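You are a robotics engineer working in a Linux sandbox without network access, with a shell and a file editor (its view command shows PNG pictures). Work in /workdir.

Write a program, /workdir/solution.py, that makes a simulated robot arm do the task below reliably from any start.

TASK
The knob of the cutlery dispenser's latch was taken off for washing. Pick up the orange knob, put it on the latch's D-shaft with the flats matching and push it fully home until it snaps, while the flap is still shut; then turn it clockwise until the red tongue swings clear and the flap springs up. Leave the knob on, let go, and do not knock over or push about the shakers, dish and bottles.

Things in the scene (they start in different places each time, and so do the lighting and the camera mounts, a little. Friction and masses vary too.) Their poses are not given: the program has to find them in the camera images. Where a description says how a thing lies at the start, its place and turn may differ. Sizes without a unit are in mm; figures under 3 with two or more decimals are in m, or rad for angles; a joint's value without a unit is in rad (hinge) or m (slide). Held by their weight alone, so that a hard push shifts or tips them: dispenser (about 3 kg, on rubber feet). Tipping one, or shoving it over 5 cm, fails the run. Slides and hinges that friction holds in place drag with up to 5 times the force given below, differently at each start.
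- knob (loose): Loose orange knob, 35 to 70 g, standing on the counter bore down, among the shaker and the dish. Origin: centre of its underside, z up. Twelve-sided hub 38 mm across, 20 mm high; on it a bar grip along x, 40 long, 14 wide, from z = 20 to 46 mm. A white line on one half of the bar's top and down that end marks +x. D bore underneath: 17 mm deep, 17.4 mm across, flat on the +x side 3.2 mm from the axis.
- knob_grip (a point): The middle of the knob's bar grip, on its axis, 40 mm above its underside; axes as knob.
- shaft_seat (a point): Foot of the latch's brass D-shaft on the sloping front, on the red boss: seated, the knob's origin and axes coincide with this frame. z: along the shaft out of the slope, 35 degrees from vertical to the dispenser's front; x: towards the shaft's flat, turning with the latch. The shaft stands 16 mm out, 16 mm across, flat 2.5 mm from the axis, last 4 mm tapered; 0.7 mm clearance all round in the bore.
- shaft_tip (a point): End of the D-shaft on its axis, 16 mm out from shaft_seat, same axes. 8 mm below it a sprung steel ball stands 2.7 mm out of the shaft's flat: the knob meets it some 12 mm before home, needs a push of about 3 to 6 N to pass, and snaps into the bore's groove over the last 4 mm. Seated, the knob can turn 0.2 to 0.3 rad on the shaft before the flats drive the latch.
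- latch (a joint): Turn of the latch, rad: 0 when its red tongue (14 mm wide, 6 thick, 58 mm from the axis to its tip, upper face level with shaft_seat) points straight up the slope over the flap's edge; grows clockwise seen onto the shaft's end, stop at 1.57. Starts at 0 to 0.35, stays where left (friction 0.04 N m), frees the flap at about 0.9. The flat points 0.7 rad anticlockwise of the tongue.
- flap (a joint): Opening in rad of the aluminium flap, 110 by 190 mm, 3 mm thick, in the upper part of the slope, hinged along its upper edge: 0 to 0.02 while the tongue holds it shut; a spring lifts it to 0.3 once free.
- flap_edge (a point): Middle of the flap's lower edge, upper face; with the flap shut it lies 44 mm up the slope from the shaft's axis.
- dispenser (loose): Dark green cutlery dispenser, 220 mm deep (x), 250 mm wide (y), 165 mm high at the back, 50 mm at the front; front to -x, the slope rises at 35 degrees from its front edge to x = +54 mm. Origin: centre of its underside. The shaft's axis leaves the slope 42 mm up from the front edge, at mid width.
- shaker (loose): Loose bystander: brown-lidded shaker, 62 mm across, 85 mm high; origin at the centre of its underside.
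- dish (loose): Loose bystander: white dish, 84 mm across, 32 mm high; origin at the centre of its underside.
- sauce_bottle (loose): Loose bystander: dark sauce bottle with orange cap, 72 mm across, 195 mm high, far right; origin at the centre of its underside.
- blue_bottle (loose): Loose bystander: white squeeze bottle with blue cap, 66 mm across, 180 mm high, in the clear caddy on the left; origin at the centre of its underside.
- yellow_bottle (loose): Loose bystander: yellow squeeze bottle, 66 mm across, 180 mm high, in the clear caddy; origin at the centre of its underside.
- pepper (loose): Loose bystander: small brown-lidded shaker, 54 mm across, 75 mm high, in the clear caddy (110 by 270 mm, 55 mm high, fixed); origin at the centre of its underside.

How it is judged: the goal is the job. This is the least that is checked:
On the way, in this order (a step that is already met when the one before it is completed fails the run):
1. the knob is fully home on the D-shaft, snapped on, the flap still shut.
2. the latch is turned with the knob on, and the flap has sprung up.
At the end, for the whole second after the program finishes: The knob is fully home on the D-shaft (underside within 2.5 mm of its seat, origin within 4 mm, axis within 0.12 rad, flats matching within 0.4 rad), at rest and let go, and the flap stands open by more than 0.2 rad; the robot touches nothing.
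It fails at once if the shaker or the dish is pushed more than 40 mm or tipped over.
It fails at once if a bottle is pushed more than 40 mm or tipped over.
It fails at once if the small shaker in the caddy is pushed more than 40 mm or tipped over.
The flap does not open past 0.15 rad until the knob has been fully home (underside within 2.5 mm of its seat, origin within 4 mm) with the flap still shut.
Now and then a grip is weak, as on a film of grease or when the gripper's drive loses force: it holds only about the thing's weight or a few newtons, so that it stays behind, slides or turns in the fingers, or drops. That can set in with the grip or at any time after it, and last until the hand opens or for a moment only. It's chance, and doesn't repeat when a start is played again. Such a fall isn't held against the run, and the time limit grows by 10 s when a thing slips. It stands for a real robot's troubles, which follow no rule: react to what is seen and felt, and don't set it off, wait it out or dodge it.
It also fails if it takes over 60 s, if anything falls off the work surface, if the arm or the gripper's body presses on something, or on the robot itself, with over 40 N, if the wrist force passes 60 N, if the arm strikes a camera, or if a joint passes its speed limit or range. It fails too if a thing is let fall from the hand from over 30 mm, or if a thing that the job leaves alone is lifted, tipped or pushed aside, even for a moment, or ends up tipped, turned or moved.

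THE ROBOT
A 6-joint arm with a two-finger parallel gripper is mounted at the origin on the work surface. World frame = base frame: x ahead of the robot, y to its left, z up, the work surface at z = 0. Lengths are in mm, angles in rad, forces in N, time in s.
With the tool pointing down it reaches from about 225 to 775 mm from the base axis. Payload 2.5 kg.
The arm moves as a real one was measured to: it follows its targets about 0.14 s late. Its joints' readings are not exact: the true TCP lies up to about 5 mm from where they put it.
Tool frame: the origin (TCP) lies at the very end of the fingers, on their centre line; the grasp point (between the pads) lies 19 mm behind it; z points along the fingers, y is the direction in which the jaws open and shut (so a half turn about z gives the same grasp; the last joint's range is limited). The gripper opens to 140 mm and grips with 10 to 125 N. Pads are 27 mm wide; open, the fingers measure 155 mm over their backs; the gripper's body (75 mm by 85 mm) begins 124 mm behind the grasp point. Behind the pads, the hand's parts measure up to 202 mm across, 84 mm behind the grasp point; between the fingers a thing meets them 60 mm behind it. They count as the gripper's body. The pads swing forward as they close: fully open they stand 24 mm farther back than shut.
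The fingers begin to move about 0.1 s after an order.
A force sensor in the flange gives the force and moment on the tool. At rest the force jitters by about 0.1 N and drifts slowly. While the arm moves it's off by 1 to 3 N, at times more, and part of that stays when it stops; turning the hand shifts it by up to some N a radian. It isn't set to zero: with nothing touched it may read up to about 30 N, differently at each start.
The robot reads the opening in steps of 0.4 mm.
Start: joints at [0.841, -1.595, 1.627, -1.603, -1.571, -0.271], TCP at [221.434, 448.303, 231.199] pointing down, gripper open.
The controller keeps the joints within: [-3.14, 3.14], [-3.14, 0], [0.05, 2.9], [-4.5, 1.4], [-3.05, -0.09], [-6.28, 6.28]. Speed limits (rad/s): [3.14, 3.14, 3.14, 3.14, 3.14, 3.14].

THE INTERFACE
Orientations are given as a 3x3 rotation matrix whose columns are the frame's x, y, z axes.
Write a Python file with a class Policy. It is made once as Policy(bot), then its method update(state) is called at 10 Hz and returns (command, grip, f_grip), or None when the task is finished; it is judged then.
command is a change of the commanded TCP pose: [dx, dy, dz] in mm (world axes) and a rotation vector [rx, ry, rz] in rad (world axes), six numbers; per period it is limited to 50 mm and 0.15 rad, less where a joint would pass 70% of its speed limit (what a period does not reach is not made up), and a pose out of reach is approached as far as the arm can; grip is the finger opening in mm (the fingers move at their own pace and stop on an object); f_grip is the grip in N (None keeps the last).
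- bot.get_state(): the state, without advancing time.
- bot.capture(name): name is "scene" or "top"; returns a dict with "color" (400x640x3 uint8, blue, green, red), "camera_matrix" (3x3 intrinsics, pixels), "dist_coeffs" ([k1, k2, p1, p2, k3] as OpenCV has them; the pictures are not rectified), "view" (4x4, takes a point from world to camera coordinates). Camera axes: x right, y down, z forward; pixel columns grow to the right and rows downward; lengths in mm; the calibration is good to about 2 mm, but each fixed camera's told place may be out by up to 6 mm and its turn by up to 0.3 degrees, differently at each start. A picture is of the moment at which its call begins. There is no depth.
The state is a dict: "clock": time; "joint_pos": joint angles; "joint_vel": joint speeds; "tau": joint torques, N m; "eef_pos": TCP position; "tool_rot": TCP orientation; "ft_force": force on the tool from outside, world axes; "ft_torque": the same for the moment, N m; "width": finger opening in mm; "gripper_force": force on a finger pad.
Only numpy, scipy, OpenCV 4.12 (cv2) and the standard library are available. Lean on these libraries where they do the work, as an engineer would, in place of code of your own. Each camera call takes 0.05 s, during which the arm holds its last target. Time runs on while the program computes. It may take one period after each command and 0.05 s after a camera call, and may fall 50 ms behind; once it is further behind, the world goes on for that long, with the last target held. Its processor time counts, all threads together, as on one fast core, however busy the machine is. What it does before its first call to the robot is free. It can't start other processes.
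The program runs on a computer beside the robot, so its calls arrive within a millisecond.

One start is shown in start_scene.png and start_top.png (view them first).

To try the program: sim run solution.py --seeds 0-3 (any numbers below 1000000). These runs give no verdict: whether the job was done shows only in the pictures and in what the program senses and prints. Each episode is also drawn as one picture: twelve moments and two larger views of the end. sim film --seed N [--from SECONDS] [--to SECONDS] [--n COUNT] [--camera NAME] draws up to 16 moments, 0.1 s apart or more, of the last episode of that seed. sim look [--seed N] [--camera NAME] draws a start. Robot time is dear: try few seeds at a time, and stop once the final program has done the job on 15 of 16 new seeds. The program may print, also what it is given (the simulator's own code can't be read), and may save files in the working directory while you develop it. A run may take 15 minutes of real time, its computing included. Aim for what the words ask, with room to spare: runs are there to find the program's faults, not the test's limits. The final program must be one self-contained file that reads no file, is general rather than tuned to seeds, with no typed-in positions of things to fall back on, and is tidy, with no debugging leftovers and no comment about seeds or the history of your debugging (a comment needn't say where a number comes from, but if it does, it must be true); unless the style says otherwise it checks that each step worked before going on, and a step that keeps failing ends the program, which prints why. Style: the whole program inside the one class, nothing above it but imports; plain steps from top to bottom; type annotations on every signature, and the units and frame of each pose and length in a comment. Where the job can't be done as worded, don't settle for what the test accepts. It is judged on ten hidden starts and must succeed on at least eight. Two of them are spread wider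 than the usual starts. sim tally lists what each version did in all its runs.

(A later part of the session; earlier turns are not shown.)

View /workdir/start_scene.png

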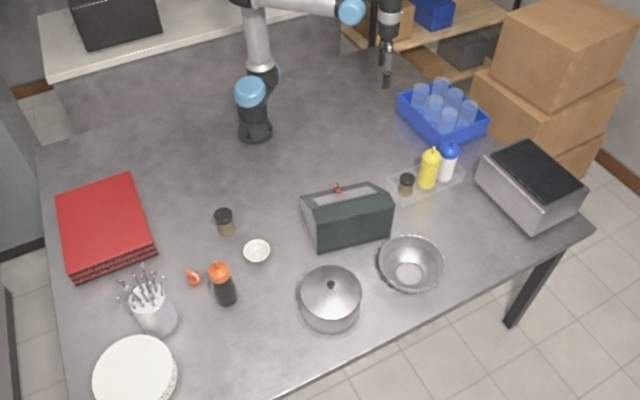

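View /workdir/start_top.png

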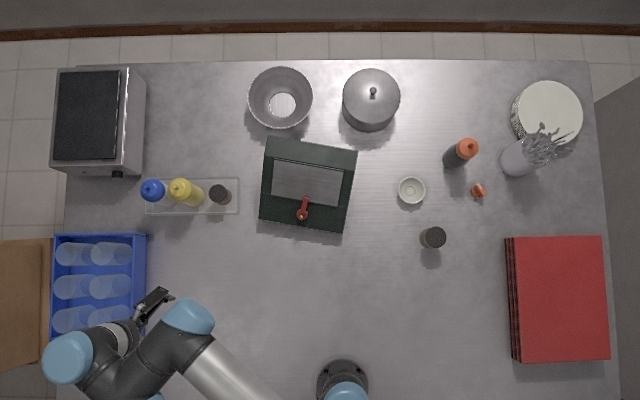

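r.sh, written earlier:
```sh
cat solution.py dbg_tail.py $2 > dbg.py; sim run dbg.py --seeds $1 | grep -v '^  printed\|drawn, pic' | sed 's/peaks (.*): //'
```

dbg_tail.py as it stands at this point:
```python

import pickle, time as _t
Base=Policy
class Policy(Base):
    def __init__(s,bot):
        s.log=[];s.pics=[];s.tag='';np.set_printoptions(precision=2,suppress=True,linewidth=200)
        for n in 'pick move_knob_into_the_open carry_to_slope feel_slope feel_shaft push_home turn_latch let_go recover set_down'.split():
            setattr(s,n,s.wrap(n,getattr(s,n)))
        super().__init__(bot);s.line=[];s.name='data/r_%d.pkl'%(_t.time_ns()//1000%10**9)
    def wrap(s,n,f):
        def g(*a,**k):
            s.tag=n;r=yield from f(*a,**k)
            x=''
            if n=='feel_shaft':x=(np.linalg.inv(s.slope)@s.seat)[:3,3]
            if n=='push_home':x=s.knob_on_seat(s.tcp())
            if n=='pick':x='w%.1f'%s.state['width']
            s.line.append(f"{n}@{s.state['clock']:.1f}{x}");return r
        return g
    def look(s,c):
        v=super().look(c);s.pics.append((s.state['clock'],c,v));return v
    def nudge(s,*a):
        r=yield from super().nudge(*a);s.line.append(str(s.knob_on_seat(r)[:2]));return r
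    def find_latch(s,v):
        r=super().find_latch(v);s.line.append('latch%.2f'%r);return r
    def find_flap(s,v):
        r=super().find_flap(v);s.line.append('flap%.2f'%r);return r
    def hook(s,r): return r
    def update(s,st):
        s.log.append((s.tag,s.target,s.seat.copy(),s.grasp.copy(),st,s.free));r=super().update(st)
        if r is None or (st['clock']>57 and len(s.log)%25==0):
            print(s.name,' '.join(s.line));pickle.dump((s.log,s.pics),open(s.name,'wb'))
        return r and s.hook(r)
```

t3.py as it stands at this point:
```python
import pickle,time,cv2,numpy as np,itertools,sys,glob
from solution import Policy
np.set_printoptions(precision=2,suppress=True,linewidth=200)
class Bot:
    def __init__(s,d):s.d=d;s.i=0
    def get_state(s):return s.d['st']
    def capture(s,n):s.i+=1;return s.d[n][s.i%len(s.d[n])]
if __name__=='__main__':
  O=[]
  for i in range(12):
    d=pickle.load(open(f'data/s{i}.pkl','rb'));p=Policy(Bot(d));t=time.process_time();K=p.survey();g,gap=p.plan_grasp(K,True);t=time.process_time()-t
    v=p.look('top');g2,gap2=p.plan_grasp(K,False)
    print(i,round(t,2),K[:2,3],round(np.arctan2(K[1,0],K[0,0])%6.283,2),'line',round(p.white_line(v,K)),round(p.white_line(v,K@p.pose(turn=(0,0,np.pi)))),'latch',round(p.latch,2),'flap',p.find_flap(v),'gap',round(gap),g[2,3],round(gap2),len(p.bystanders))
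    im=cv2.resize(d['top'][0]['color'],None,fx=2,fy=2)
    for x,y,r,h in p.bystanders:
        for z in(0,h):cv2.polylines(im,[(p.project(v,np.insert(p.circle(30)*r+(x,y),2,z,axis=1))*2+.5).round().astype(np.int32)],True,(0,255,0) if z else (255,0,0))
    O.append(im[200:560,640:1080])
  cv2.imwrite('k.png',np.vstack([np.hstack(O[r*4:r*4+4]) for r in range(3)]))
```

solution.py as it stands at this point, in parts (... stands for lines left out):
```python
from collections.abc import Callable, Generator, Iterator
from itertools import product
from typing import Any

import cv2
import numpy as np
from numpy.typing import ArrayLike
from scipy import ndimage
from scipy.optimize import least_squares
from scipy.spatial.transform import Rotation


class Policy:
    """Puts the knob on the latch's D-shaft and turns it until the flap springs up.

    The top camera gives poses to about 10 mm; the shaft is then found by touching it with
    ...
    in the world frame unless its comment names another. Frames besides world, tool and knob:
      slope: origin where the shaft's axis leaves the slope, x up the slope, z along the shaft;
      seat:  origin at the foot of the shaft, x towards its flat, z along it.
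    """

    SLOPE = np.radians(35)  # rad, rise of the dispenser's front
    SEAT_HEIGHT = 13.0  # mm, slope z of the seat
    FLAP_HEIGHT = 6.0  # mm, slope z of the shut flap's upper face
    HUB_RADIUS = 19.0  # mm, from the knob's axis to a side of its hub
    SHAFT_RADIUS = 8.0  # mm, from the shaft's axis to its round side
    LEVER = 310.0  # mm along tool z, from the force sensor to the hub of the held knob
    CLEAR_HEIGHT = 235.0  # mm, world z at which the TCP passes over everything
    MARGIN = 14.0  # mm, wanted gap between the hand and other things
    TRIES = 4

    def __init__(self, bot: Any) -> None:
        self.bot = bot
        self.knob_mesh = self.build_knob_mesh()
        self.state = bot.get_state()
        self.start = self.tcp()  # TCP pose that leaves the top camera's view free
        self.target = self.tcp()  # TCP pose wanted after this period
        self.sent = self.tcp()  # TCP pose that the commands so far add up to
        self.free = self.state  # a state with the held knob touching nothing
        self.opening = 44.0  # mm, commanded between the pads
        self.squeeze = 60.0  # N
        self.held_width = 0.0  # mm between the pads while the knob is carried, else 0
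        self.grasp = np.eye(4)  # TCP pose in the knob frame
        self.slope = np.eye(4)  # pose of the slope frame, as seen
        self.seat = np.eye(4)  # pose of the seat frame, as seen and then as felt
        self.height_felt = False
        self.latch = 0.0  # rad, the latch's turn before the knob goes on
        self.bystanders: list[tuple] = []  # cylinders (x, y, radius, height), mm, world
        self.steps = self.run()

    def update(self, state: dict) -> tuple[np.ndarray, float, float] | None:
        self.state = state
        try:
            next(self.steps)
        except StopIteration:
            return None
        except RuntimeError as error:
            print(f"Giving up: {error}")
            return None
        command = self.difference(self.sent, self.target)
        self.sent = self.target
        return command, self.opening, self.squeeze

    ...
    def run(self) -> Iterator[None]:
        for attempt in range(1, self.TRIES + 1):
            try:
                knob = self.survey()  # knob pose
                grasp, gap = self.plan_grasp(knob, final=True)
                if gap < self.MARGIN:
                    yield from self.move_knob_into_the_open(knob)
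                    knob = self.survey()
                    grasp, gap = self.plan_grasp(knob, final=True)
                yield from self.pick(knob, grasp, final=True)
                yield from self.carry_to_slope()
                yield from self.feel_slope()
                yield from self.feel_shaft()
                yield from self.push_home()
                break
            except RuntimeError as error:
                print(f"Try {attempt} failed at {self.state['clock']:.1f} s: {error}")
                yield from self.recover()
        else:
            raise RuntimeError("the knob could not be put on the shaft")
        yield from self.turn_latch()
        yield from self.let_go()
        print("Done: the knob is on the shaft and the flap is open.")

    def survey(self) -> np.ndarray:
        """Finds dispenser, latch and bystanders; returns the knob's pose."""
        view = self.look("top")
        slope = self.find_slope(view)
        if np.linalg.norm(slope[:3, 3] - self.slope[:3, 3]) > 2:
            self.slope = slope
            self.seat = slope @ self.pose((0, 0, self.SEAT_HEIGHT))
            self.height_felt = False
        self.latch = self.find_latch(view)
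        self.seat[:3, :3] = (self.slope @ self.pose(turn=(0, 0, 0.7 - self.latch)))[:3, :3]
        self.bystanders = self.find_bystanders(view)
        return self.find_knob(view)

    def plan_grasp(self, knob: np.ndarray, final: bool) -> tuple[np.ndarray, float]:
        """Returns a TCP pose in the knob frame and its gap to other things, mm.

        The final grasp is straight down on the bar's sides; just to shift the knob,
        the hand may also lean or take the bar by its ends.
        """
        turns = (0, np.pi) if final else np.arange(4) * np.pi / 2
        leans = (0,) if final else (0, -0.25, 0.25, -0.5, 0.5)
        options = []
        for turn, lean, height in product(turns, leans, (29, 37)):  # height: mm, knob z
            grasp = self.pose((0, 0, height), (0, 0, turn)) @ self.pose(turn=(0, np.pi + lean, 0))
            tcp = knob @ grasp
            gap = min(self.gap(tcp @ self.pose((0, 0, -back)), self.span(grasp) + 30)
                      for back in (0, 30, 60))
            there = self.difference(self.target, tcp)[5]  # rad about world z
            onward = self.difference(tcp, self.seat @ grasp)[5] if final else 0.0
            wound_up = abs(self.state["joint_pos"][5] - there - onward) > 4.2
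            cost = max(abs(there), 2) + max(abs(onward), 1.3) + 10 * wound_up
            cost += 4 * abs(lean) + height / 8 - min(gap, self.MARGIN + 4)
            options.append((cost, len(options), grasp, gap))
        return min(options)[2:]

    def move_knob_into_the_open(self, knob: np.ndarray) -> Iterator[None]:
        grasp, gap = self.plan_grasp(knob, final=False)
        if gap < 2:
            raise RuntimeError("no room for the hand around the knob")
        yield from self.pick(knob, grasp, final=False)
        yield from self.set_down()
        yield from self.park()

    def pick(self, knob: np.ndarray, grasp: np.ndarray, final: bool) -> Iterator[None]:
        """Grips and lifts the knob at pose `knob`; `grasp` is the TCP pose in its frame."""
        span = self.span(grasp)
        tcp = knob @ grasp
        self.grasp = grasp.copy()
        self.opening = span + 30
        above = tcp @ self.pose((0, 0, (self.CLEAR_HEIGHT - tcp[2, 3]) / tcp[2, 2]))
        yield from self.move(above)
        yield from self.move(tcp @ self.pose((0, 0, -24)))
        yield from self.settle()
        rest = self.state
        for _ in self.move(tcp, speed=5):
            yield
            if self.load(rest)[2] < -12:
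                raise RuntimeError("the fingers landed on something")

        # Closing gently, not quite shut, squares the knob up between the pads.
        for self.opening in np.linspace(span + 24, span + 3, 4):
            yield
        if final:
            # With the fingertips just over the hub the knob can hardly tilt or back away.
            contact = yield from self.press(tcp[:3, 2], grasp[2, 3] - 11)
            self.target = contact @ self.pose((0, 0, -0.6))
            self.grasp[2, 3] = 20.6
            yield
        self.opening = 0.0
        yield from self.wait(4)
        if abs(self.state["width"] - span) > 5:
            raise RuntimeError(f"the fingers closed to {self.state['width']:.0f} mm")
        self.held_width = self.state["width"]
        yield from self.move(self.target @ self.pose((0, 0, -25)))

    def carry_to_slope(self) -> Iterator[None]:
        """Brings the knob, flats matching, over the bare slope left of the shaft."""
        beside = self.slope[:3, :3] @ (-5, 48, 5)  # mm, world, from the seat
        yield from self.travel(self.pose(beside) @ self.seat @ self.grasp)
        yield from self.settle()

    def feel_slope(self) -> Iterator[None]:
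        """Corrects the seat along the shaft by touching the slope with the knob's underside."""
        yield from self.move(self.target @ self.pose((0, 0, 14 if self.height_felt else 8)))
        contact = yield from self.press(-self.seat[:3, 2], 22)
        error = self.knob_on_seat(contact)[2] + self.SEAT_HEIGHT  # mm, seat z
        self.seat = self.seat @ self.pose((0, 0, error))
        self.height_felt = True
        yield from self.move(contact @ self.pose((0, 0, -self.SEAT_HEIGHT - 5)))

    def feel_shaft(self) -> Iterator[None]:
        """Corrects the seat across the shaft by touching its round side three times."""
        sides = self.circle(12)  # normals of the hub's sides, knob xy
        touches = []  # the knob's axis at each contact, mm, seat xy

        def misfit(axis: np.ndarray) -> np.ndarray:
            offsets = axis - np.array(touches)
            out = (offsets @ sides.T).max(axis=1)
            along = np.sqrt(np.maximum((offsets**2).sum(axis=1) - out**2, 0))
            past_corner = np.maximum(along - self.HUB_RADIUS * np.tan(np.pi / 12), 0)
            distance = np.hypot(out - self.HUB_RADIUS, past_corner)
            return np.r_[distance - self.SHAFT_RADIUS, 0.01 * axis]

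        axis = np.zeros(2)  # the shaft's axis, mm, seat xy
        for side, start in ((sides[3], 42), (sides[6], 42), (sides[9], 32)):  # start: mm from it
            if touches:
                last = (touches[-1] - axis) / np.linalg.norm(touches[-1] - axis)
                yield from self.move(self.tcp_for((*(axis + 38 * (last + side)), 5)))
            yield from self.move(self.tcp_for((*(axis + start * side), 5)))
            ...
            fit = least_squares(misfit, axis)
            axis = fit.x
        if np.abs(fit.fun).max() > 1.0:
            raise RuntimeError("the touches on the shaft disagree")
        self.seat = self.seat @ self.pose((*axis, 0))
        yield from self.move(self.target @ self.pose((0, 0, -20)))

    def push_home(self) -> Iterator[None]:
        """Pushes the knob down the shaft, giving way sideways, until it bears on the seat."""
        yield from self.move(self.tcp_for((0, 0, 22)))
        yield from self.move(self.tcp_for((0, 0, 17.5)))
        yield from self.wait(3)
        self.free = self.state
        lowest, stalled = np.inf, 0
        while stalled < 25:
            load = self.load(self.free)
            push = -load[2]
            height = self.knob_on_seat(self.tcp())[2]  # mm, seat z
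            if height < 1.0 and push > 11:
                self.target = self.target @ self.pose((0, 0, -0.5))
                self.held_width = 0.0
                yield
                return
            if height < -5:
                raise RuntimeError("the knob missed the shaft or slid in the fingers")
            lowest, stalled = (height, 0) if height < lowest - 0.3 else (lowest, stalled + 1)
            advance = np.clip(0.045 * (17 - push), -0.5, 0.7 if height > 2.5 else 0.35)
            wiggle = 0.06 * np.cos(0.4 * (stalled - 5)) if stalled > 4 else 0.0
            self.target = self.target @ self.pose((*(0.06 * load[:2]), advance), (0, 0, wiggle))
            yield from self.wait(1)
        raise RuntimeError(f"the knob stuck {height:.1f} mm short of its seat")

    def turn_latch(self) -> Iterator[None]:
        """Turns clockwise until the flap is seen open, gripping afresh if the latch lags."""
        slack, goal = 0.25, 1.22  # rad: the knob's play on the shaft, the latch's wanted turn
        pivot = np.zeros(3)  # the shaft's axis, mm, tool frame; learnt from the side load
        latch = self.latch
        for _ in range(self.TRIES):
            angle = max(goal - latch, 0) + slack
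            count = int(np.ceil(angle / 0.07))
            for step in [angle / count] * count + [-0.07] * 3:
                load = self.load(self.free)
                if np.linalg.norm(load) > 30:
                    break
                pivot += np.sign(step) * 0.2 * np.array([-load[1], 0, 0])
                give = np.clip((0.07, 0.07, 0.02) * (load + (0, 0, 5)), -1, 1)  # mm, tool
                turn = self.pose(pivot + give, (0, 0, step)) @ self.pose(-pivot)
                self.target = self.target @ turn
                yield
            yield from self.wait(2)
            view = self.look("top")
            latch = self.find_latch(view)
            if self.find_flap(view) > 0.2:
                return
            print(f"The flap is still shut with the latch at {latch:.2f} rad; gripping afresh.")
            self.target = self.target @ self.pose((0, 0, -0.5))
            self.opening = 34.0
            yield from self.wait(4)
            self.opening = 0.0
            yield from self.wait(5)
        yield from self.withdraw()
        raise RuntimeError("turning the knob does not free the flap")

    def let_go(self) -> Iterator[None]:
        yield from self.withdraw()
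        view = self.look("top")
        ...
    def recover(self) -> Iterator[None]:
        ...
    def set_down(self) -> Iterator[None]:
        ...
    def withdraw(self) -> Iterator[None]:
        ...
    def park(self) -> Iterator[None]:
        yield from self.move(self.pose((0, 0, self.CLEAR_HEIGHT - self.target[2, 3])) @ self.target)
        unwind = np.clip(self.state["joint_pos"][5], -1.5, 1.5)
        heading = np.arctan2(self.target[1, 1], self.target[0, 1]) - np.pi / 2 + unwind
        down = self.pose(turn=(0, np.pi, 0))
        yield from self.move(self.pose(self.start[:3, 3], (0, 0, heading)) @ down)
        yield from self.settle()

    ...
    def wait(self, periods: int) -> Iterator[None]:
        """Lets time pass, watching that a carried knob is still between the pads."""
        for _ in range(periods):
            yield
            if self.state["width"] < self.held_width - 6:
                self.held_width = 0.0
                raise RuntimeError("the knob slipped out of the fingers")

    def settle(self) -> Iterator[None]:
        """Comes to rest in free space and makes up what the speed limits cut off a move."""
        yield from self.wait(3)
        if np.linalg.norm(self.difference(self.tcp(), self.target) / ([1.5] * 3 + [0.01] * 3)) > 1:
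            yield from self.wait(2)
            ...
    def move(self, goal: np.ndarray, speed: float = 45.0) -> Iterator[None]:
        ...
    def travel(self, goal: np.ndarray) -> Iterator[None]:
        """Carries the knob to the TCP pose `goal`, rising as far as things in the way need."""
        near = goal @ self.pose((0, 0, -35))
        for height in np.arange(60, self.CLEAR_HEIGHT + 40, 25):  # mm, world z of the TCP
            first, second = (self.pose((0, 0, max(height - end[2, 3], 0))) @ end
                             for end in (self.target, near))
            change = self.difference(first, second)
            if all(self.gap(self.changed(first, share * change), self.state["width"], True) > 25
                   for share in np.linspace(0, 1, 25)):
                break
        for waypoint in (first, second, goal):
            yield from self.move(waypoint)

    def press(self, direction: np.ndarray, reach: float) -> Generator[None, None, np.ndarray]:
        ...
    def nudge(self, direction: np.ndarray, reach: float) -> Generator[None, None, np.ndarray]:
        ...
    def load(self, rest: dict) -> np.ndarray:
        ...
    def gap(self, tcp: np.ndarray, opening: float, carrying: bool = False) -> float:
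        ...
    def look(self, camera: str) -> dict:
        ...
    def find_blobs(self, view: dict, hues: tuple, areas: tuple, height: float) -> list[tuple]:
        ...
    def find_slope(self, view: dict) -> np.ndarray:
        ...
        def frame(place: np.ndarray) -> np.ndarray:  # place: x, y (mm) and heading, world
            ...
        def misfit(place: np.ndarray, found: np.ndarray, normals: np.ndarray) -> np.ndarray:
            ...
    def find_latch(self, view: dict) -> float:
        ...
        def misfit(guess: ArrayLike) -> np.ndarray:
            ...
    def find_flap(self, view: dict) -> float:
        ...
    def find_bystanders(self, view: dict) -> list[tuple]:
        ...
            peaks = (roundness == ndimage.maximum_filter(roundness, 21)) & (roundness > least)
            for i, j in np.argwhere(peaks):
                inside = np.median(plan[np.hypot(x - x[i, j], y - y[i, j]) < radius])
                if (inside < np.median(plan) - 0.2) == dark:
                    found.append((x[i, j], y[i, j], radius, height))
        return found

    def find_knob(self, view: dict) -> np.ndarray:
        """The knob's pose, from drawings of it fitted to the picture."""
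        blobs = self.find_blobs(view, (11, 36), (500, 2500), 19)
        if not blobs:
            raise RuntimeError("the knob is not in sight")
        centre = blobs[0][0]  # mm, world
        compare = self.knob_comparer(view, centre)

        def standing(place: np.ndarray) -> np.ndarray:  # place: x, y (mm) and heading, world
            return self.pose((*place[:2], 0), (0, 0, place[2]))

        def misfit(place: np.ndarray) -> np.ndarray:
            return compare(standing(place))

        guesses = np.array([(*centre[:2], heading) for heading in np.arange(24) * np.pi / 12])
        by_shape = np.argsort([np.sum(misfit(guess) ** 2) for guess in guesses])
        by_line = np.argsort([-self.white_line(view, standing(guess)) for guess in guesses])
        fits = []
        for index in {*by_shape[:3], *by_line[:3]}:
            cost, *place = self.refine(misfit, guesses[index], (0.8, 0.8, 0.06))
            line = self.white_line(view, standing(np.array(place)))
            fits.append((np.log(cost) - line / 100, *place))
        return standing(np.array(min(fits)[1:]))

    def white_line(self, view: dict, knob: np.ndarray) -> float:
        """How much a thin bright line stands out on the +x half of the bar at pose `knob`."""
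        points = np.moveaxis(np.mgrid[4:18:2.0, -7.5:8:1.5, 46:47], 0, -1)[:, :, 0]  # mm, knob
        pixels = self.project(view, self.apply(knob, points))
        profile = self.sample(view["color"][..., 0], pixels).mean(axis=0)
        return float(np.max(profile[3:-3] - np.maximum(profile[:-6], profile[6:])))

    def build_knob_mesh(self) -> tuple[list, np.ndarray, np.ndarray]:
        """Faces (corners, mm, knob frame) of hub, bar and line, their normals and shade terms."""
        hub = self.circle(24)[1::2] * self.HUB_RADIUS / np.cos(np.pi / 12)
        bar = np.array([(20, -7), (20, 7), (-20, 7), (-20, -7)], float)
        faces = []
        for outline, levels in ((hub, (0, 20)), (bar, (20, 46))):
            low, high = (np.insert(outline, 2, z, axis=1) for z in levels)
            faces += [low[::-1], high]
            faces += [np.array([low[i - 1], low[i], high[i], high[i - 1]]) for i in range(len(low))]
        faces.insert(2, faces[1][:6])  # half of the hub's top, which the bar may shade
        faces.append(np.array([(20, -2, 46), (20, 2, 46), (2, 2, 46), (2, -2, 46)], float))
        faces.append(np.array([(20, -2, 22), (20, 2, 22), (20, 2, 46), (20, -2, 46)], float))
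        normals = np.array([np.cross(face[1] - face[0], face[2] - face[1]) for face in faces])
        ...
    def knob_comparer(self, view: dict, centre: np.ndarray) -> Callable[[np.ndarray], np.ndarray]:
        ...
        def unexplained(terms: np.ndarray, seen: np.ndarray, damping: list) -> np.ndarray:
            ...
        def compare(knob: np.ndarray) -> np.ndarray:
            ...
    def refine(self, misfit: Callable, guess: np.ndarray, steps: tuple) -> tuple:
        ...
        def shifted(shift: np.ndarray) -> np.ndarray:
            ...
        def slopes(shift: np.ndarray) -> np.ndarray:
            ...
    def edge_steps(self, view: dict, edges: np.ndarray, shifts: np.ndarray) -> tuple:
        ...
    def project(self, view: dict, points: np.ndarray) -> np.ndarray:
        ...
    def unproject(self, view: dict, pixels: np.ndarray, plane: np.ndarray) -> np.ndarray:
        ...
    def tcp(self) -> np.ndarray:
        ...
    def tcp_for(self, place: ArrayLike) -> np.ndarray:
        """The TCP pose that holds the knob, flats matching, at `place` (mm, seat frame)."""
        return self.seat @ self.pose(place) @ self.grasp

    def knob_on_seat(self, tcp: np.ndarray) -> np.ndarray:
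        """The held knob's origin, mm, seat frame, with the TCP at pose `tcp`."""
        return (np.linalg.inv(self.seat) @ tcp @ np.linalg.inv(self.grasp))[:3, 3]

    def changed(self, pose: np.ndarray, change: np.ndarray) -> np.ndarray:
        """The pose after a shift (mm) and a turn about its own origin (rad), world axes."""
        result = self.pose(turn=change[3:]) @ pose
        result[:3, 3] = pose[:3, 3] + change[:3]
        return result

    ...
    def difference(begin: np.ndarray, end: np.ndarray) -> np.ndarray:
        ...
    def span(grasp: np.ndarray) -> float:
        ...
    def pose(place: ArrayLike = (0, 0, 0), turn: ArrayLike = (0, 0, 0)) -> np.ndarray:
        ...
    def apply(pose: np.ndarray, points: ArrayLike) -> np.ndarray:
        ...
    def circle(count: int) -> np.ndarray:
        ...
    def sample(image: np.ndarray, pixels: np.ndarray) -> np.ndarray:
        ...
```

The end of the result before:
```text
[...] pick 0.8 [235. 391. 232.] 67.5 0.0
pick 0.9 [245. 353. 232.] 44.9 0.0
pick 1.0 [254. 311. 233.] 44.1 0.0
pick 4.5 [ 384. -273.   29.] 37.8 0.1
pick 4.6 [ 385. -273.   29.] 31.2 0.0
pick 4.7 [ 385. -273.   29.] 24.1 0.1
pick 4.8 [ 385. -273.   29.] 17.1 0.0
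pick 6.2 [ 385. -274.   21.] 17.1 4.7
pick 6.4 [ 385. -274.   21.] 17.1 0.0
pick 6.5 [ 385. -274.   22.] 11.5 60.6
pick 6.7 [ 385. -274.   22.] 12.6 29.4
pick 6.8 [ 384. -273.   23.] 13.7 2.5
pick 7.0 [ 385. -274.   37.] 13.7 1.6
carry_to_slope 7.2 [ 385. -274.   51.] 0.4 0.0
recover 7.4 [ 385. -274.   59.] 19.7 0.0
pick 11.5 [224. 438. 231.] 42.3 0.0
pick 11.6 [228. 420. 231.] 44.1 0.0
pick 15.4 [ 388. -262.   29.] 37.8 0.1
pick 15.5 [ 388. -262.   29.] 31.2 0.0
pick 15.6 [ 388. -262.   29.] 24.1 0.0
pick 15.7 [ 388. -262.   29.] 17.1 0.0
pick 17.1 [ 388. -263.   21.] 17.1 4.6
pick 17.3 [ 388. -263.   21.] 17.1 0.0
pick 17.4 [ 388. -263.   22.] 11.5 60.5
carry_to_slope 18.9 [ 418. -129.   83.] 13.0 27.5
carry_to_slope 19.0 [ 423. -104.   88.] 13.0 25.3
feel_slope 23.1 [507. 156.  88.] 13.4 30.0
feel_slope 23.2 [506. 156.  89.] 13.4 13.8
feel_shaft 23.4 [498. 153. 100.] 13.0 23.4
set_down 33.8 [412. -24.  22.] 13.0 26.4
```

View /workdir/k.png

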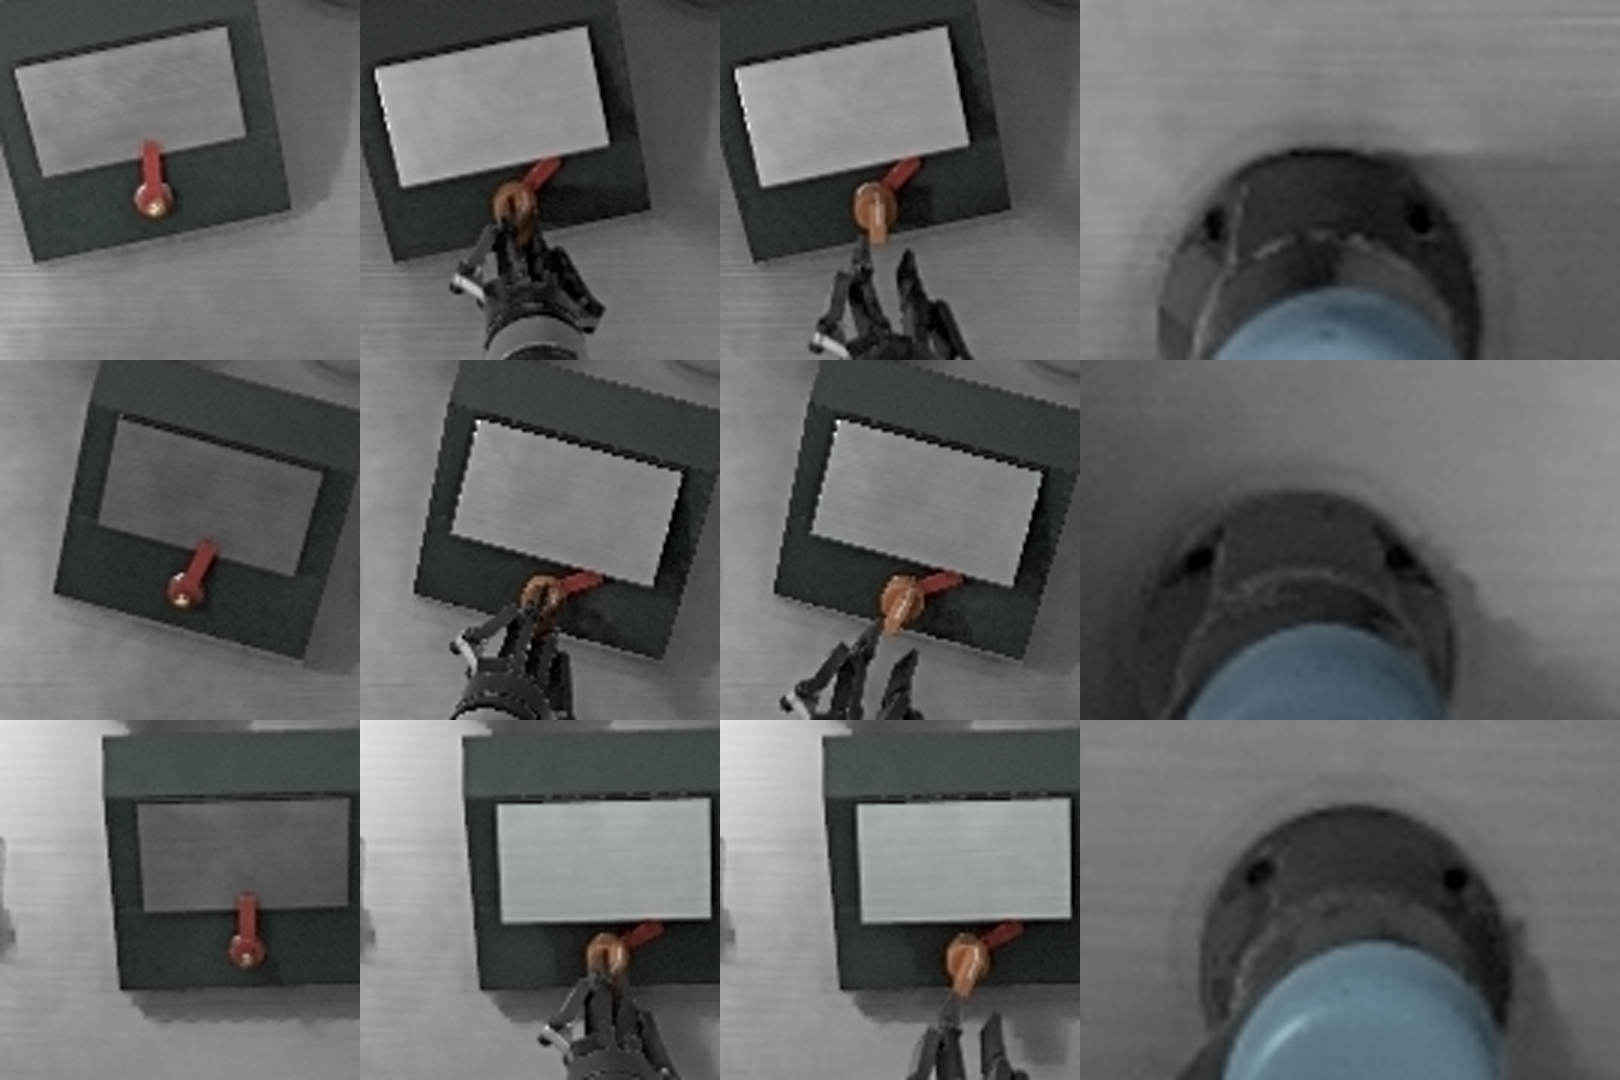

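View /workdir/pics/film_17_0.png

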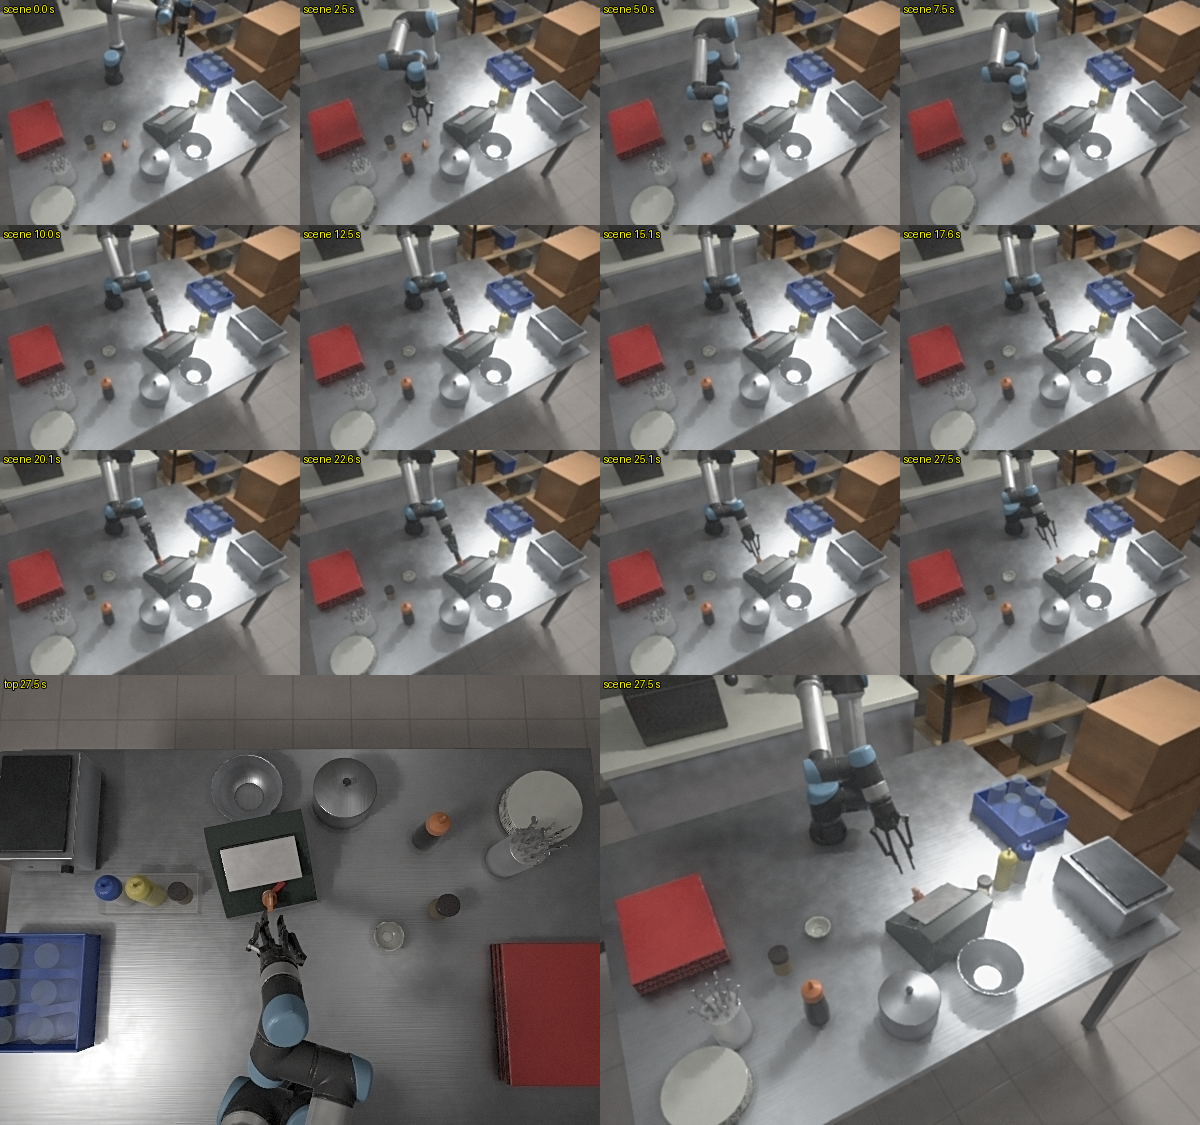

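```bash
cd /workdir; cat > t4.py <<'E'
from t3 import *
from scipy.optimize import least_squares
for i in range(12):
    p=Policy(Bot(pickle.load(open(f'data/s{i}.pkl','rb'))));v=p.look('top');K=p.survey()
    d=p.circle(72);d=d[d[:,0]>0.05];r=np.arange(55,98,.5)
    g=p.sample(v['log'],p.project(v,np.insert(d[:,None]*r[:,None],2,0,axis=2)))
    e=d*r[np.argmax(ndi:=__import__('scipy.ndimage').ndimage.gaussian_filter1d(g,2,axis=1,order=1),1),None]
    f=least_squares(lambda q:np.linalg.norm(e-q[:2],axis=1)-q[2],[0,0,75],loss='cauchy')
    f2=least_squares(lambda q:np.linalg.norm(e-q[:2],axis=1)-75,[0,0],loss='cauchy')
    s=p.look('scene');b=[c for c,_ in p.find_blobs(s,(8,36),(500,4000),21) if np.linalg.norm(c-K[:3,3])<60]
    print(i,f.x,f2.x,np.median(abs(f2.fun)).round(2),'top-scene',[K[:2,3]-c[:2] for c in b])
E
python3 t4.py
```

```text
0 [ 4.19  2.63 74.54] [3.62 2.78] 0.49 top-scene [array([11.99, -2.33])]
1 [-4.11  9.67 74.14] [-5.33  9.71] 1.07 top-scene [array([-12.67,  10.09])]
2 [ 3.24  1.02 76.91] [5.23 0.32] 1.82 top-scene [array([ 3.48, -4.2 ])]
3 [-0.52 -3.87 75.1 ] [-0.4  -3.86] 0.59 top-scene [array([-5.71, -1.9 ])]
4 [-3.68  2.68 74.46] [-4.37  2.67] 0.37 top-scene [array([-3.53,  2.59])]
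5 [ 0.61  2.68 74.22] [-0.23  2.55] 1.09 top-scene [array([-2.97,  9.61])]
6 [-2.39 -3.76 74.62] [-2.86 -3.76] 0.42 top-scene [array([-5.64, -1.08])]
7 [-0.19 -3.52 74.56] [-0.71 -3.47] 0.33 top-scene [array([ 0.96, -7.07])]
8 [ 0.87 -0.95 74.3 ] [-0.1  -1.01] 0.41 top-scene [array([-10.  ,   0.76])]
9 [ 6.53  3.51 74.94] [6.46 3.5 ] 0.43 top-scene [array([ 8.09, -1.84])]
10 [ 0.2   2.04 74.64] [-0.24  1.98] 0.77 top-scene []
11 [-7.36 -1.15 74.13] [-8.43 -1.04] 0.39 top-scene [array([-3.89,  3.57])]
```

```bash
cd /workdir; cat > ed.py <<'E'
import re
s=open('solution.py').read()
def rep(a,b):
    global s
    assert s.count(a)==1,(s.count(a),a);s=s.replace(a,b)
def fn(name,new):
    global s
    a=s.index(f"    def {name}(");m=re.search(r"\n\n    (def |@|# ---)",s[a:]);s=s[:a]+new.strip('\n')+s[a+m.start():]
def save(): open('solution.py','w').write(s)
E
cat > e.py <<'E'
from ed import *
rep("from scipy.spatial.transform","from scipy.spatial import ConvexHull\nfrom scipy.spatial.transform")
rep("    FLAP_HEIGHT =","    BOSS_HEIGHT = 9.5  # mm along the shaft, from the dispenser's face to the seat\n    FLAP_HEIGHT =")
rep("    TRIES = 4","    SQUEEZE = 60.0  # N\n    TRIES = 5")
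rep("        self.squeeze = 60.0  # N\n","")
rep("self.opening, self.squeeze","self.opening, self.SQUEEZE")
rep("else 0\n        self.grasp","else 0\n        self.firm = False  # whether the grip is relied on to be firm\n        self.grasp")
rep("""        self.height_felt = False
        self.latch = 0.0""","""        self.camera_error = np.eye(4)  # pose of the world frame as the top camera has it
        self.dropped = False  # whether the knob may have toppled
        self.latch = 0.0""")
rep("""        for attempt in range(1, self.TRIES + 1):
""","""        self.camera_error = self.find_base(self.look())
        for attempt in range(1, self.TRIES + 1):
""")
rep("""                knob = self.survey()  # knob pose
                grasp, gap = self.plan_grasp(knob, final=True)
                if gap < self.MARGIN:
                    yield from self.move_knob_into_the_open(knob)
                    knob = self.survey()
                    grasp, gap = self.plan_grasp(knob, final=True)
                yield from self.pick(knob, grasp, final=True)
""","""                yield from self.fetch_knob()
""")
rep("MARGIN = 14.0","MARGIN = 12.0")
fn("survey",'''
    def fetch_knob(self) -> Iterator[None]:
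        """Takes the knob by its bar; if hemmed in or toppled, it is first stood in the open."""
        for _ in range(self.TRIES):
            knob = self.survey()  # pose
            grasp, gap = self.plan_grasp(knob, final=True)
            if knob[2, 2] > 0.9 and gap >= self.MARGIN:
                yield from self.pick(knob, grasp, final=True)
                return
            grasp, gap = self.plan_grasp(knob, final=False)
            if gap < 1:
                raise RuntimeError("no room for the hand around the knob")
            yield from self.pick(knob, grasp, final=False)
            yield from self.set_down(room=60)
            yield from self.park()
        raise RuntimeError("the knob could not be stood upright in the open")

    def survey(self) -> np.ndarray:
        """Finds dispenser, latch and bystanders; returns the knob's pose."""
        view = self.look()
        self.slope = self.find_slope(view)
        self.latch = self.find_latch(view)
        self.seat = self.slope @ self.pose((0, 0, self.SEAT_HEIGHT), (0, 0, 0.7 - self.latch))
        self.bystanders = self.find_bystanders(view)
        return self.find_knob(view)
''')
fn("plan_grasp",'''
    def plan_grasp(self, knob: np.ndarray, final: bool) -> tuple[np.ndarray, float]:
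        """Returns a TCP pose in the frame `knob`, and the hand's gap to other things, mm.

        The final grasp is straight down on the bar's sides; just to shift the knob,
        the hand may also lean, take the bar by its ends, or take a toppled knob by its hub.
        """
        grasps = []  # (cost, TCP pose in the knob frame)
        if knob[2, 2] > 0.9:
            turns = (0, np.pi) if final else np.arange(4) * np.pi / 2
            leans = (0,) if final else (0, -0.25, 0.25, -0.5, 0.5)
            for turn, lean, height in product(turns, leans, (28, 37)):  # height: mm, knob z
                place = self.pose((0, 0, height), (0, 0, turn))
                grasps.append((4 * abs(lean) + height / 8, place @ self.pose(turn=(0, np.pi + lean, 0))))
        else:
            # The hand leans towards the bar's end, and so less when it stands the knob up.
            towards = knob[:, 2] if knob[2, 2] > -0.9 else knob[:, 0]
            place = self.pose(self.apply(knob, (0, 0, 20)), (0, 0, np.arctan2(towards[1], towards[0])))
            for turn, lean in product((0, np.pi), (0.6, 0.3, 0, -0.3)):
                tcp = place @ self.pose(turn=(0, np.pi + lean, 0)) @ self.pose((0, 0, 7), (0, 0, turn))
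                grasps.append((-10 * lean, np.linalg.inv(knob) @ tcp))
        options = []
        for cost, grasp in grasps:
            tcp = knob @ grasp
            gap = min(self.gap(tcp @ self.pose((0, 0, -back)), self.span(grasp) + 30)
                      for back in (0, 30, 60))
            there = self.difference(self.target, tcp)[5]  # rad about world z
            onward = self.difference(tcp, self.seat @ grasp)[5] if final else 0.0
            wound_up = abs(self.state["joint_pos"][5] - there - onward) > 4.2
            cost += max(abs(there), 2) + max(abs(onward), 1.3) + 10 * wound_up
            options.append((cost - min(gap, self.MARGIN + 6), len(options), grasp, gap))
        return min(options)[2:]
''')
import ed
a=ed.s.index("    def move_knob_into");b=ed.s.index("    def pick(");ed.s=ed.s[:a]+ed.s[b:]
rep("""        above = tcp @ self.pose((0, 0, (self.CLEAR_HEIGHT - tcp[2, 3]) / tcp[2, 2]))
        yield from self.move(above)
        yield from self.move(tcp @ self.pose((0, 0, -24)))
""","""        yield from self.move(self.raised(tcp @ self.pose((0, 0, -90)), self.CLEAR_HEIGHT))
        yield from self.move(tcp @ self.pose((0, 0, -24 if final else -40)))
""")
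rep("""        self.held_width = self.state["width"]
""","""        self.held_width, self.firm = self.state["width"], True
""")
rep("(-5, 48, 5)","(-3, 52, 8)")
fn("feel_slope",'''
    def feel_slope(self) -> Iterator[None]:
        """Corrects the seat along the shaft by touching the slope with the knob's underside."""
        yield from self.move(self.target @ self.pose((0, 0, 8)))
        contact = yield from self.press(-self.seat[:3, 2], 22)
        error = self.knob_on_seat(contact)[2] + self.BOSS_HEIGHT  # mm, seat z
        self.seat = self.seat @ self.pose((0, 0, error))
        yield from self.move(contact @ self.pose((0, 0, -self.BOSS_HEIGHT - 6)))
''')
rep("distance = np.hypot(out - self.HUB_RADIUS, past_corner)","distance = np.copysign(np.hypot(out - self.HUB_RADIUS, past_corner), out - self.HUB_RADIUS)")
ed.s=ed.s.replace("side)), 5)))","side)), 6)))").replace("* side), 5)))","* side), 6)))")
fn("push_home",'''
    def push_home(self) -> Iterator[None]:
        """Pushes the knob down the shaft, giving way sideways, until it bears on the seat."""
        yield from self.move(self.tcp_for((0, 0, 24)))
        yield from self.move(self.tcp_for((0, 0, 17.5)))
        yield from self.wait(3)
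        self.free = self.state
        lowest, stalled = np.inf, 0
        while stalled < 25:
            load = self.load(self.free)
            push = -load[2]
            height = self.knob_on_seat(self.tcp())[2]  # mm, seat z
            if height < 10:
                self.firm = False  # from here the shaft guides the knob and the fingertips push it
            if height < -4:
                raise RuntimeError("the knob missed the shaft")
            if height < 1.2 and push > 11:
                self.target = self.target @ self.pose((0, 0, -0.5))
                self.held_width = 0.0
                yield
                return
            lowest, stalled = (height, 0) if height < lowest - 0.3 else (lowest, stalled + 1)
            advance = np.clip(0.045 * (17 - push), -0.5, 0.7 if height > 2.5 else 0.35)  # mm
            wiggle = 0.06 * np.cos(0.4 * (stalled - 5)) if stalled > 4 else 0.0  # rad
            self.target = self.target @ self.pose((*(0.06 * load[:2]), advance), (0, 0, wiggle))
            yield from self.wait(1)
        raise RuntimeError(f"the knob stuck {height:.1f} mm short of its seat")
''')
fn("turn_latch",'''
    def turn_latch(self) -> Iterator[None]:
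        """Turns clockwise, pressing lightly and giving way sideways, until the flap is seen open."""
        play, goal = 0.45, 1.2  # rad: how far the latch lags the hand, and its wanted turn
        pivot = np.zeros(3)  # the shaft's axis, mm, tool frame; learnt from the side load
        latch = self.latch
        for attempt in range(self.TRIES):
            if attempt or self.grip_is_weak():
                yield from self.grip_afresh()
            angle = max(goal - latch, 0) + play
            count = int(np.ceil(angle / 0.07))
            for step in [angle / count] * count + [-0.07] * 4:  # the last ones relax the play
                load = self.load(self.free)
                twist = (self.state["ft_torque"] - self.free["ft_torque"]) @ self.seat[:3, 2]
                if self.grip_is_weak() or np.linalg.norm(load) > 30 or abs(twist) > 0.6:
                    break
                pivot[0] -= 0.2 * np.sign(step) * load[1]
                give = np.clip((0.07, 0.07, 0.015) * (load + (0, 0, 5)), -1, 1)  # mm, tool frame
                self.target = self.target @ self.pose(pivot + give, (0, 0, step)) @ self.pose(-pivot)
                yield
            yield from self.wait(2)
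            view = self.look()
            latch = self.find_latch(view)
            if latch > 0.8 and self.find_flap(view) > 0.2:
                return
            print(f"The flap is still shut, with the latch at {latch:.2f} rad.")
        yield from self.withdraw()
        raise RuntimeError("turning the knob does not free the flap")
''')
fn("recover",'''
    def grip_afresh(self) -> Iterator[None]:
        """Opens and closes on the knob while the shaft holds it."""
        self.target = self.target @ self.pose((0, 0, -0.5))
        self.opening = 34.0
        yield from self.wait(3)
        self.opening = 0.0
        yield from self.wait(4)

    def recover(self) -> Iterator[None]:
        """Backs off, sets the knob down if it is still in the hand, and clears the view."""
        self.firm, self.dropped = False, True
        try:
            if self.held_width:
                if np.linalg.norm(self.knob_on_seat(self.target)) < 70:
                    yield from self.move(self.target @ self.pose((0, 0, -30)), speed=8)
                yield from self.set_down(room=self.MARGIN)
            else:
                yield from self.withdraw()
        except RuntimeError as error:
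            print(f"While setting the knob down: {error}")
            yield from self.withdraw()
        yield from self.park()
''')
fn("set_down",'''
    def set_down(self, room: float) -> Iterator[None]:
        """Stands the knob where the hand has `room` mm: right below, or before the dispenser."""
        # The hand leans 1.1 rad at most; the knob rights itself from the tilt that is left.
        back = -self.grasp[:3, 2]  # from the TCP to the flange, knob frame
        lean = np.arccos(np.clip(back[2], -1, 1))
        bearing = np.arctan2(back[1], back[0])
        tilt = max(lean - 1.1, 0) * np.array([np.sin(bearing), -np.cos(bearing), 0])
        if lean > 0.6:
            heading = np.pi / 2 - bearing  # leaning to the robot's left, over free counter
        else:
            heading = self.difference(self.grasp, self.target)[5]
        stance = self.pose(turn=(0, 0, heading)) @ self.pose(turn=tilt)  # knob pose
        stance[2, 3] = -self.apply(stance, np.vstack(self.knob_mesh[0]))[:, 2].min()
        hover = 14 if lean > 0.6 else 9  # mm above the counter
        spots = [self.target[:3, 3]] if lean < 0.01 else []  # mm, world
        spots += [self.apply(self.slope, (-190, y, 0)) for y in (-100, -50, -150, 0, 50)]
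        tcps = [self.pose((x, y, hover)) @ stance @ self.grasp for x, y, _ in spots]
        gaps = [min(self.gap(tcp, 50), room) for tcp in tcps]
        yield from self.travel(tcps[np.argmax(gaps)])
        self.target = yield from self.press(np.array([0, 0, -1.0]), 2 * hover)
        yield from self.withdraw()
''')
rep("""        self.held_width = 0.0
        self.opening = self.state["width"] + 22
""","""        self.held_width, self.firm = 0.0, False
        self.opening = max(self.opening, self.span(self.grasp) + 22)
""")
rep("self.move(self.pose((0, 0, self.CLEAR_HEIGHT - self.target[2, 3])) @ self.target)","self.move(self.raised(self.target, self.CLEAR_HEIGHT))")
rep("np.clip(self.state[\"joint_pos\"][5], -1.5, 1.5)","np.clip(self.state[\"joint_pos\"][5] + 1, -2.5, 2.5)  # rad")
rep("""slipped out of the fingers")
""","""slipped out of the fingers")
            if self.firm and self.grip_is_weak():
                raise RuntimeError("the grip went weak, so the knob may have shifted")

    def grip_is_weak(self) -> bool:
        return self.state["gripper_force"] < 0.7 * self.SQUEEZE
""")
rep("""        near = goal @ self.pose((0, 0, -35))
        for height in np.arange(60, self.CLEAR_HEIGHT + 40, 25):  # mm, world z of the TCP
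            first, second = (self.pose((0, 0, max(height - end[2, 3], 0))) @ end
                             for end in (self.target, near))
            change = self.difference(first, second)
            if all(self.gap(self.changed(first, share * change), self.state["width"], True) > 25
                   for share in np.linspace(0, 1, 25)):
                break
        for waypoint in (first, second, goal):
            yield from self.move(waypoint)
""","""        if np.linalg.norm(goal[:2, 3] - self.target[:2, 3]) > 1:
            near = goal @ self.pose((0, 0, -35))
            for height in np.arange(50, self.CLEAR_HEIGHT + 40, 20):  # mm, world z of the TCP
                first, second = self.raised(self.target, height), self.raised(near, height)
                change = self.difference(first, second)
                if all(self.gap(self.changed(first, share * change), self.state["width"], True) > 18
                       for share in np.linspace(0, 1, 30)):
                    break
            yield from self.move(first)
            yield from self.move(second)
        yield from self.move(goal)
        yield from self.settle()
""")
rep("""@ self.seat @ self.grasp)
        yield from self.settle()
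""","""@ self.seat @ self.grasp)
""")
fn("look",'''
    def look(self) -> dict:
        """The top camera's view, averaged over two pictures and white-balanced on the counter."""
        view = dict(self.bot.capture("top"))
        color = (view["color"].astype(np.float32) + self.bot.capture("top")["color"]) / 2
        grey = np.median(color[100:300:4, 160:480:4], axis=(0, 1))
        view["color"] = color * (grey.mean() / grey)
        view["log"] = np.log(cv2.GaussianBlur(color.mean(axis=2), (0, 0), 0.7) + 20)
        view["view"] = view["view"] @ self.camera_error
        return view

    def find_base(self, view: dict) -> np.ndarray:
        """The pose at which the robot's dark round foot, truly at the origin, is seen."""
        rays = np.roll(self.circle(72), 17, axis=0)[:35]  # the half facing the camera
        radii = np.arange(55, 98, 0.5)  # mm
        pixels = self.project(view, np.insert(rays[:, None] * radii[:, None], 2, 0, axis=2))
        rise = ndimage.gaussian_filter1d(self.sample(view["log"], pixels), 2, axis=1, order=1)
        rim = rays * radii[rise.argmax(axis=1), None]  # mm, world xy

        def misfit(centre: np.ndarray) -> np.ndarray:
            return np.linalg.norm(rim - centre, axis=1) - 74.5

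        fit = least_squares(misfit, least_squares(misfit, (0, 0), loss="soft_l1").x, loss="cauchy")
        if np.median(abs(fit.fun)) > 3 or np.linalg.norm(fit.x) > 18:
            print("The robot's foot is unclear; using the camera's calibration as told.")
            return np.eye(4)
        return self.pose((*fit.x, 0))
''')
ed.s=ed.s.replace('self.look("top")','self.look()')
fn("find_knob",'''
    def find_knob(self, view: dict) -> np.ndarray:
        """The knob's pose, from drawings of it fitted to the picture."""
        blobs = self.find_blobs(view, (11, 36), (500, 2400), 19)
        if not blobs:
            raise RuntimeError("the knob is not in sight")
        centre = blobs[0][0]  # mm, world
        compare = self.knob_comparer(view, centre)

        def placed(stance: np.ndarray) -> list[np.ndarray]:
            return [self.pose((*centre[:2], 0), (0, 0, heading)) @ stance
                    for heading in np.arange(24) * np.pi / 12]

        def mismatch(knob: np.ndarray) -> float:
            return float(np.sum(compare(knob) ** 2))

        def line(knob: np.ndarray) -> float:
            return max(self.white_line(view, knob), 0) if knob[2, 2] > 0.9 else 0.0

        upright = placed(np.eye(4))
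        guesses = sorted(upright, key=mismatch)[:3] + sorted(upright, key=line)[-3:]
        if self.dropped:
            toppled = [knob for stance in self.toppled_stances() for knob in placed(stance)]
            guesses += sorted(toppled, key=mismatch)[:14]
        fits = [self.refine(compare, guess) for guess in guesses]
        return fits[np.argmin([np.log(mismatch(knob)) - line(knob) / 150 for knob in fits])]

    def toppled_stances(self) -> list[np.ndarray]:
        """Poses in which the knob can rest other than upright, its middle above the origin."""
        middle = np.array([0, 0, 20.0])  # mm, knob frame
        planes = ConvexHull(np.vstack(self.knob_mesh[0]) - middle).equations
        stances = []
        for *normal, offset in np.unique(planes.round(5), axis=0):
            foot = np.r_[-offset * np.array(normal), 1]  # where the middle's plumb line lands
            if normal[2] > -0.9 and (planes @ foot).max() < 0.3:
                turn = Rotation.align_vectors([(0, 0, -1)], [normal])[0].as_rotvec()
                stances.append(self.pose((0, 0, -offset), turn) @ self.pose(-middle))
        return stances
''')
fn("refine",'''
    def refine(self, compare: Callable[[np.ndarray], np.ndarray], guess: np.ndarray) -> np.ndarray:
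        """Slides and turns the knob pose `guess` on the counter to where it fits best."""

        def moved(shift: np.ndarray) -> np.ndarray:  # shift: in units of 3 mm and 0.25 rad
            return self.changed(guess, np.r_[3 * shift[:2], 0, 0, 0, 0.25 * shift[2]])

        def misfit(shift: np.ndarray) -> np.ndarray:
            return compare(moved(shift))

        def slopes(shift: np.ndarray) -> np.ndarray:  # over steps wide enough to change a drawing
            return np.transpose([2 * (misfit(shift + step) - misfit(shift - step))
                                 for step in np.eye(3) / 4])

        return moved(least_squares(misfit, np.zeros(3), slopes, max_nfev=6, ftol=1e-3).x)
''')
rep("    def changed(",'''    def raised(self, pose: np.ndarray, height: float) -> np.ndarray:
        """The pose lifted, if it is lower, to `height` (mm, world z)."""
        return self.pose((0, 0, max(height - pose[2, 3], 0))) @ pose

    def changed(''')
save()
d=open('dbg_tail.py').read()
d=d.replace("move_knob_into_the_open ","").replace("def look(s,c):\n        v=super().look(c)","def look(s,c='top'):\n        v=super().look()").replace("st['clock']>57 and len(s.log)%25==0","st['clock']>57 and len(s.log)%100==70")
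d=d.replace("    def hook","""    def find_knob(s,v):
        r=super().find_knob(v);v['K']=r;s.line.append('K%s z%s'%(r[:2,3].round(),r[:3,2]) if r[2,2]<.9 else 'K%s'%r[:2,3].round());return r
    def hook""")
open('dbg_tail.py','w').write(d)
E
python3 e.py && sed -i "s/p.look('top')/p.look()/; s/p=Policy(Bot(d));/p=Policy(Bot(d));p.dropped=True;/" t3.py && OMP_NUM_THREADS=1 python3 t3.py && bash r.sh 4-7
```

```text
0 1.3 [ 624.26 -184.3 ] 2.74 line 42 2 latch 0.13 flap 0.0 gap 79 28.0 79 4
1 1.01 [ 384.67 -273.53] 2.83 line 33 6 latch 0.11 flap 0.0 gap 126 28.0 126 4
2 1.05 [ 545.46 -122.9 ] 0.71 line 25 6 latch 0.21 flap 0.0 gap 18 28.0 18 4
3 1.72 [ 477.15 -175.84] 5.88 line 44 10 latch 0.02 flap 0.0 gap 25 28.0 25 5
4 1.3 [ 622.93 -345.33] 3.88 line 42 7 latch 0.08 flap 0.02 gap -15 28.0 19 4
5 1.0 [ 553.47 -400.54] 0.96 line 42 4 latch 0.32 flap 0.0 gap 93 28.0 75 5
6 0.98 [ 650.54 -295.81] 6.15 line 25 5 latch 0.35 flap 0.02 gap 4 37.0 21 4
7 1.11 [ 606.4  -227.45] 5.22 line 39 2 latch 0.11 flap 0.0 gap 69 28.0 69 5
8 0.96 [ 539.93 -366.21] 0.03 line 42 2 latch 0.32 flap 0.0 gap 38 28.0 38 5
9 1.47 [481.59 -97.03] 3.11 line 27 2 latch 0.24 flap 0.0 gap 51 28.0 51 4
10 1.04 [ 611.16 -341.32] 3.05 line 33 4 latch 0.17 flap 0.0 gap 15 28.0 26 4
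11 1.0 [ 528.11 -148.73] 4.84 line 25 3 latch 0.07 flap 0.0 gap 51 28.0 51 5
seed 4: ran (43.38 s, 0.88 s of it while the program computed)
  {'wrist_N': 24.59, 'joint_speed': 0.69}
    Done: the knob is on the shaft and the flap is open.
    data/r_687129152.pkl latch0.08 K[ 626. -348.] pick@6.1w36.7 set_down@11.2 latch0.08 K[366. -83.] pick@21.4w11.5 carry_to_slope@24.8 feel_slope@27.1 [ 0.   26.03] [-24.76  -0.92] [  2.26 -27.72] feel_shaft@34.4[ 2.32  0.62 11.26] push_home@38.1[ 0.83 -0.06 -0.19] latch1.12 flap0.36 turn_latch@41.0 flap0.36 let_go@42.0
seed 5: ran (28.51 s, 0.51 s of it while the program computed)
  {'wrist_N': 21.78, 'joint_speed': 0.43}
    Done: the knob is on the shaft and the flap is open.
    data/r_687017046.pkl latch0.32 K[ 553. -403.] pick@7.5w11.5 carry_to_slope@10.2 feel_slope@12.6 [-0.09 26.11] [-23.91  -0.83] [  3.05 -27.72] feel_shaft@19.9[ 3.17  0.39 10.49] push_home@23.6[ 0.91  0.04 -0.01] latch1.16 flap0.32 turn_latch@26.1 flap0.32 let_go@27.1
seed 6: ran (39.62 s, 0.62 s of it while the program computed)
  {'wrist_N': 17.66, 'joint_speed': 0.68}
    Done: the knob is on the shaft and the flap is open.
    data/r_687095287.pkl latch0.36 K[ 653. -292.] pick@5.9w36.7 set_down@11.1 latch0.35 K[378.  30.] pick@20.0w11.5 carry_to_slope@21.6 feel_slope@23.9 [-0.12 22.62] [-30.05  -4.33] [ -3.13 -31.26] feel_shaft@31.0[-1.4  -5.1  11.47] push_home@34.7[0.89 0.06 0.22] latch1.23 flap0.34 turn_latch@37.2 flap0.34 let_go@38.2
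seed 7: ran (28.75 s, 0.35 s of it while the program computed)
  {'wrist_N': 22.14, 'joint_speed': 0.51}
    Done: the knob is on the shaft and the flap is open.
    data/r_687656896.pkl latch0.11 K[ 606. -224.] pick@7.0w11.5 carry_to_slope@10.1 feel_slope@12.7 [-0.11 21.88] [-32.27  -5.05] [ -5.32 -31.78] feel_shaft@19.6[-1.62 -7.05  9.71] push_home@23.4[ 0.82  0.02 -0.13] latch1.16 flap0.34 turn_latch@26.4 flap0.34 let_go@27.4
4 run
```

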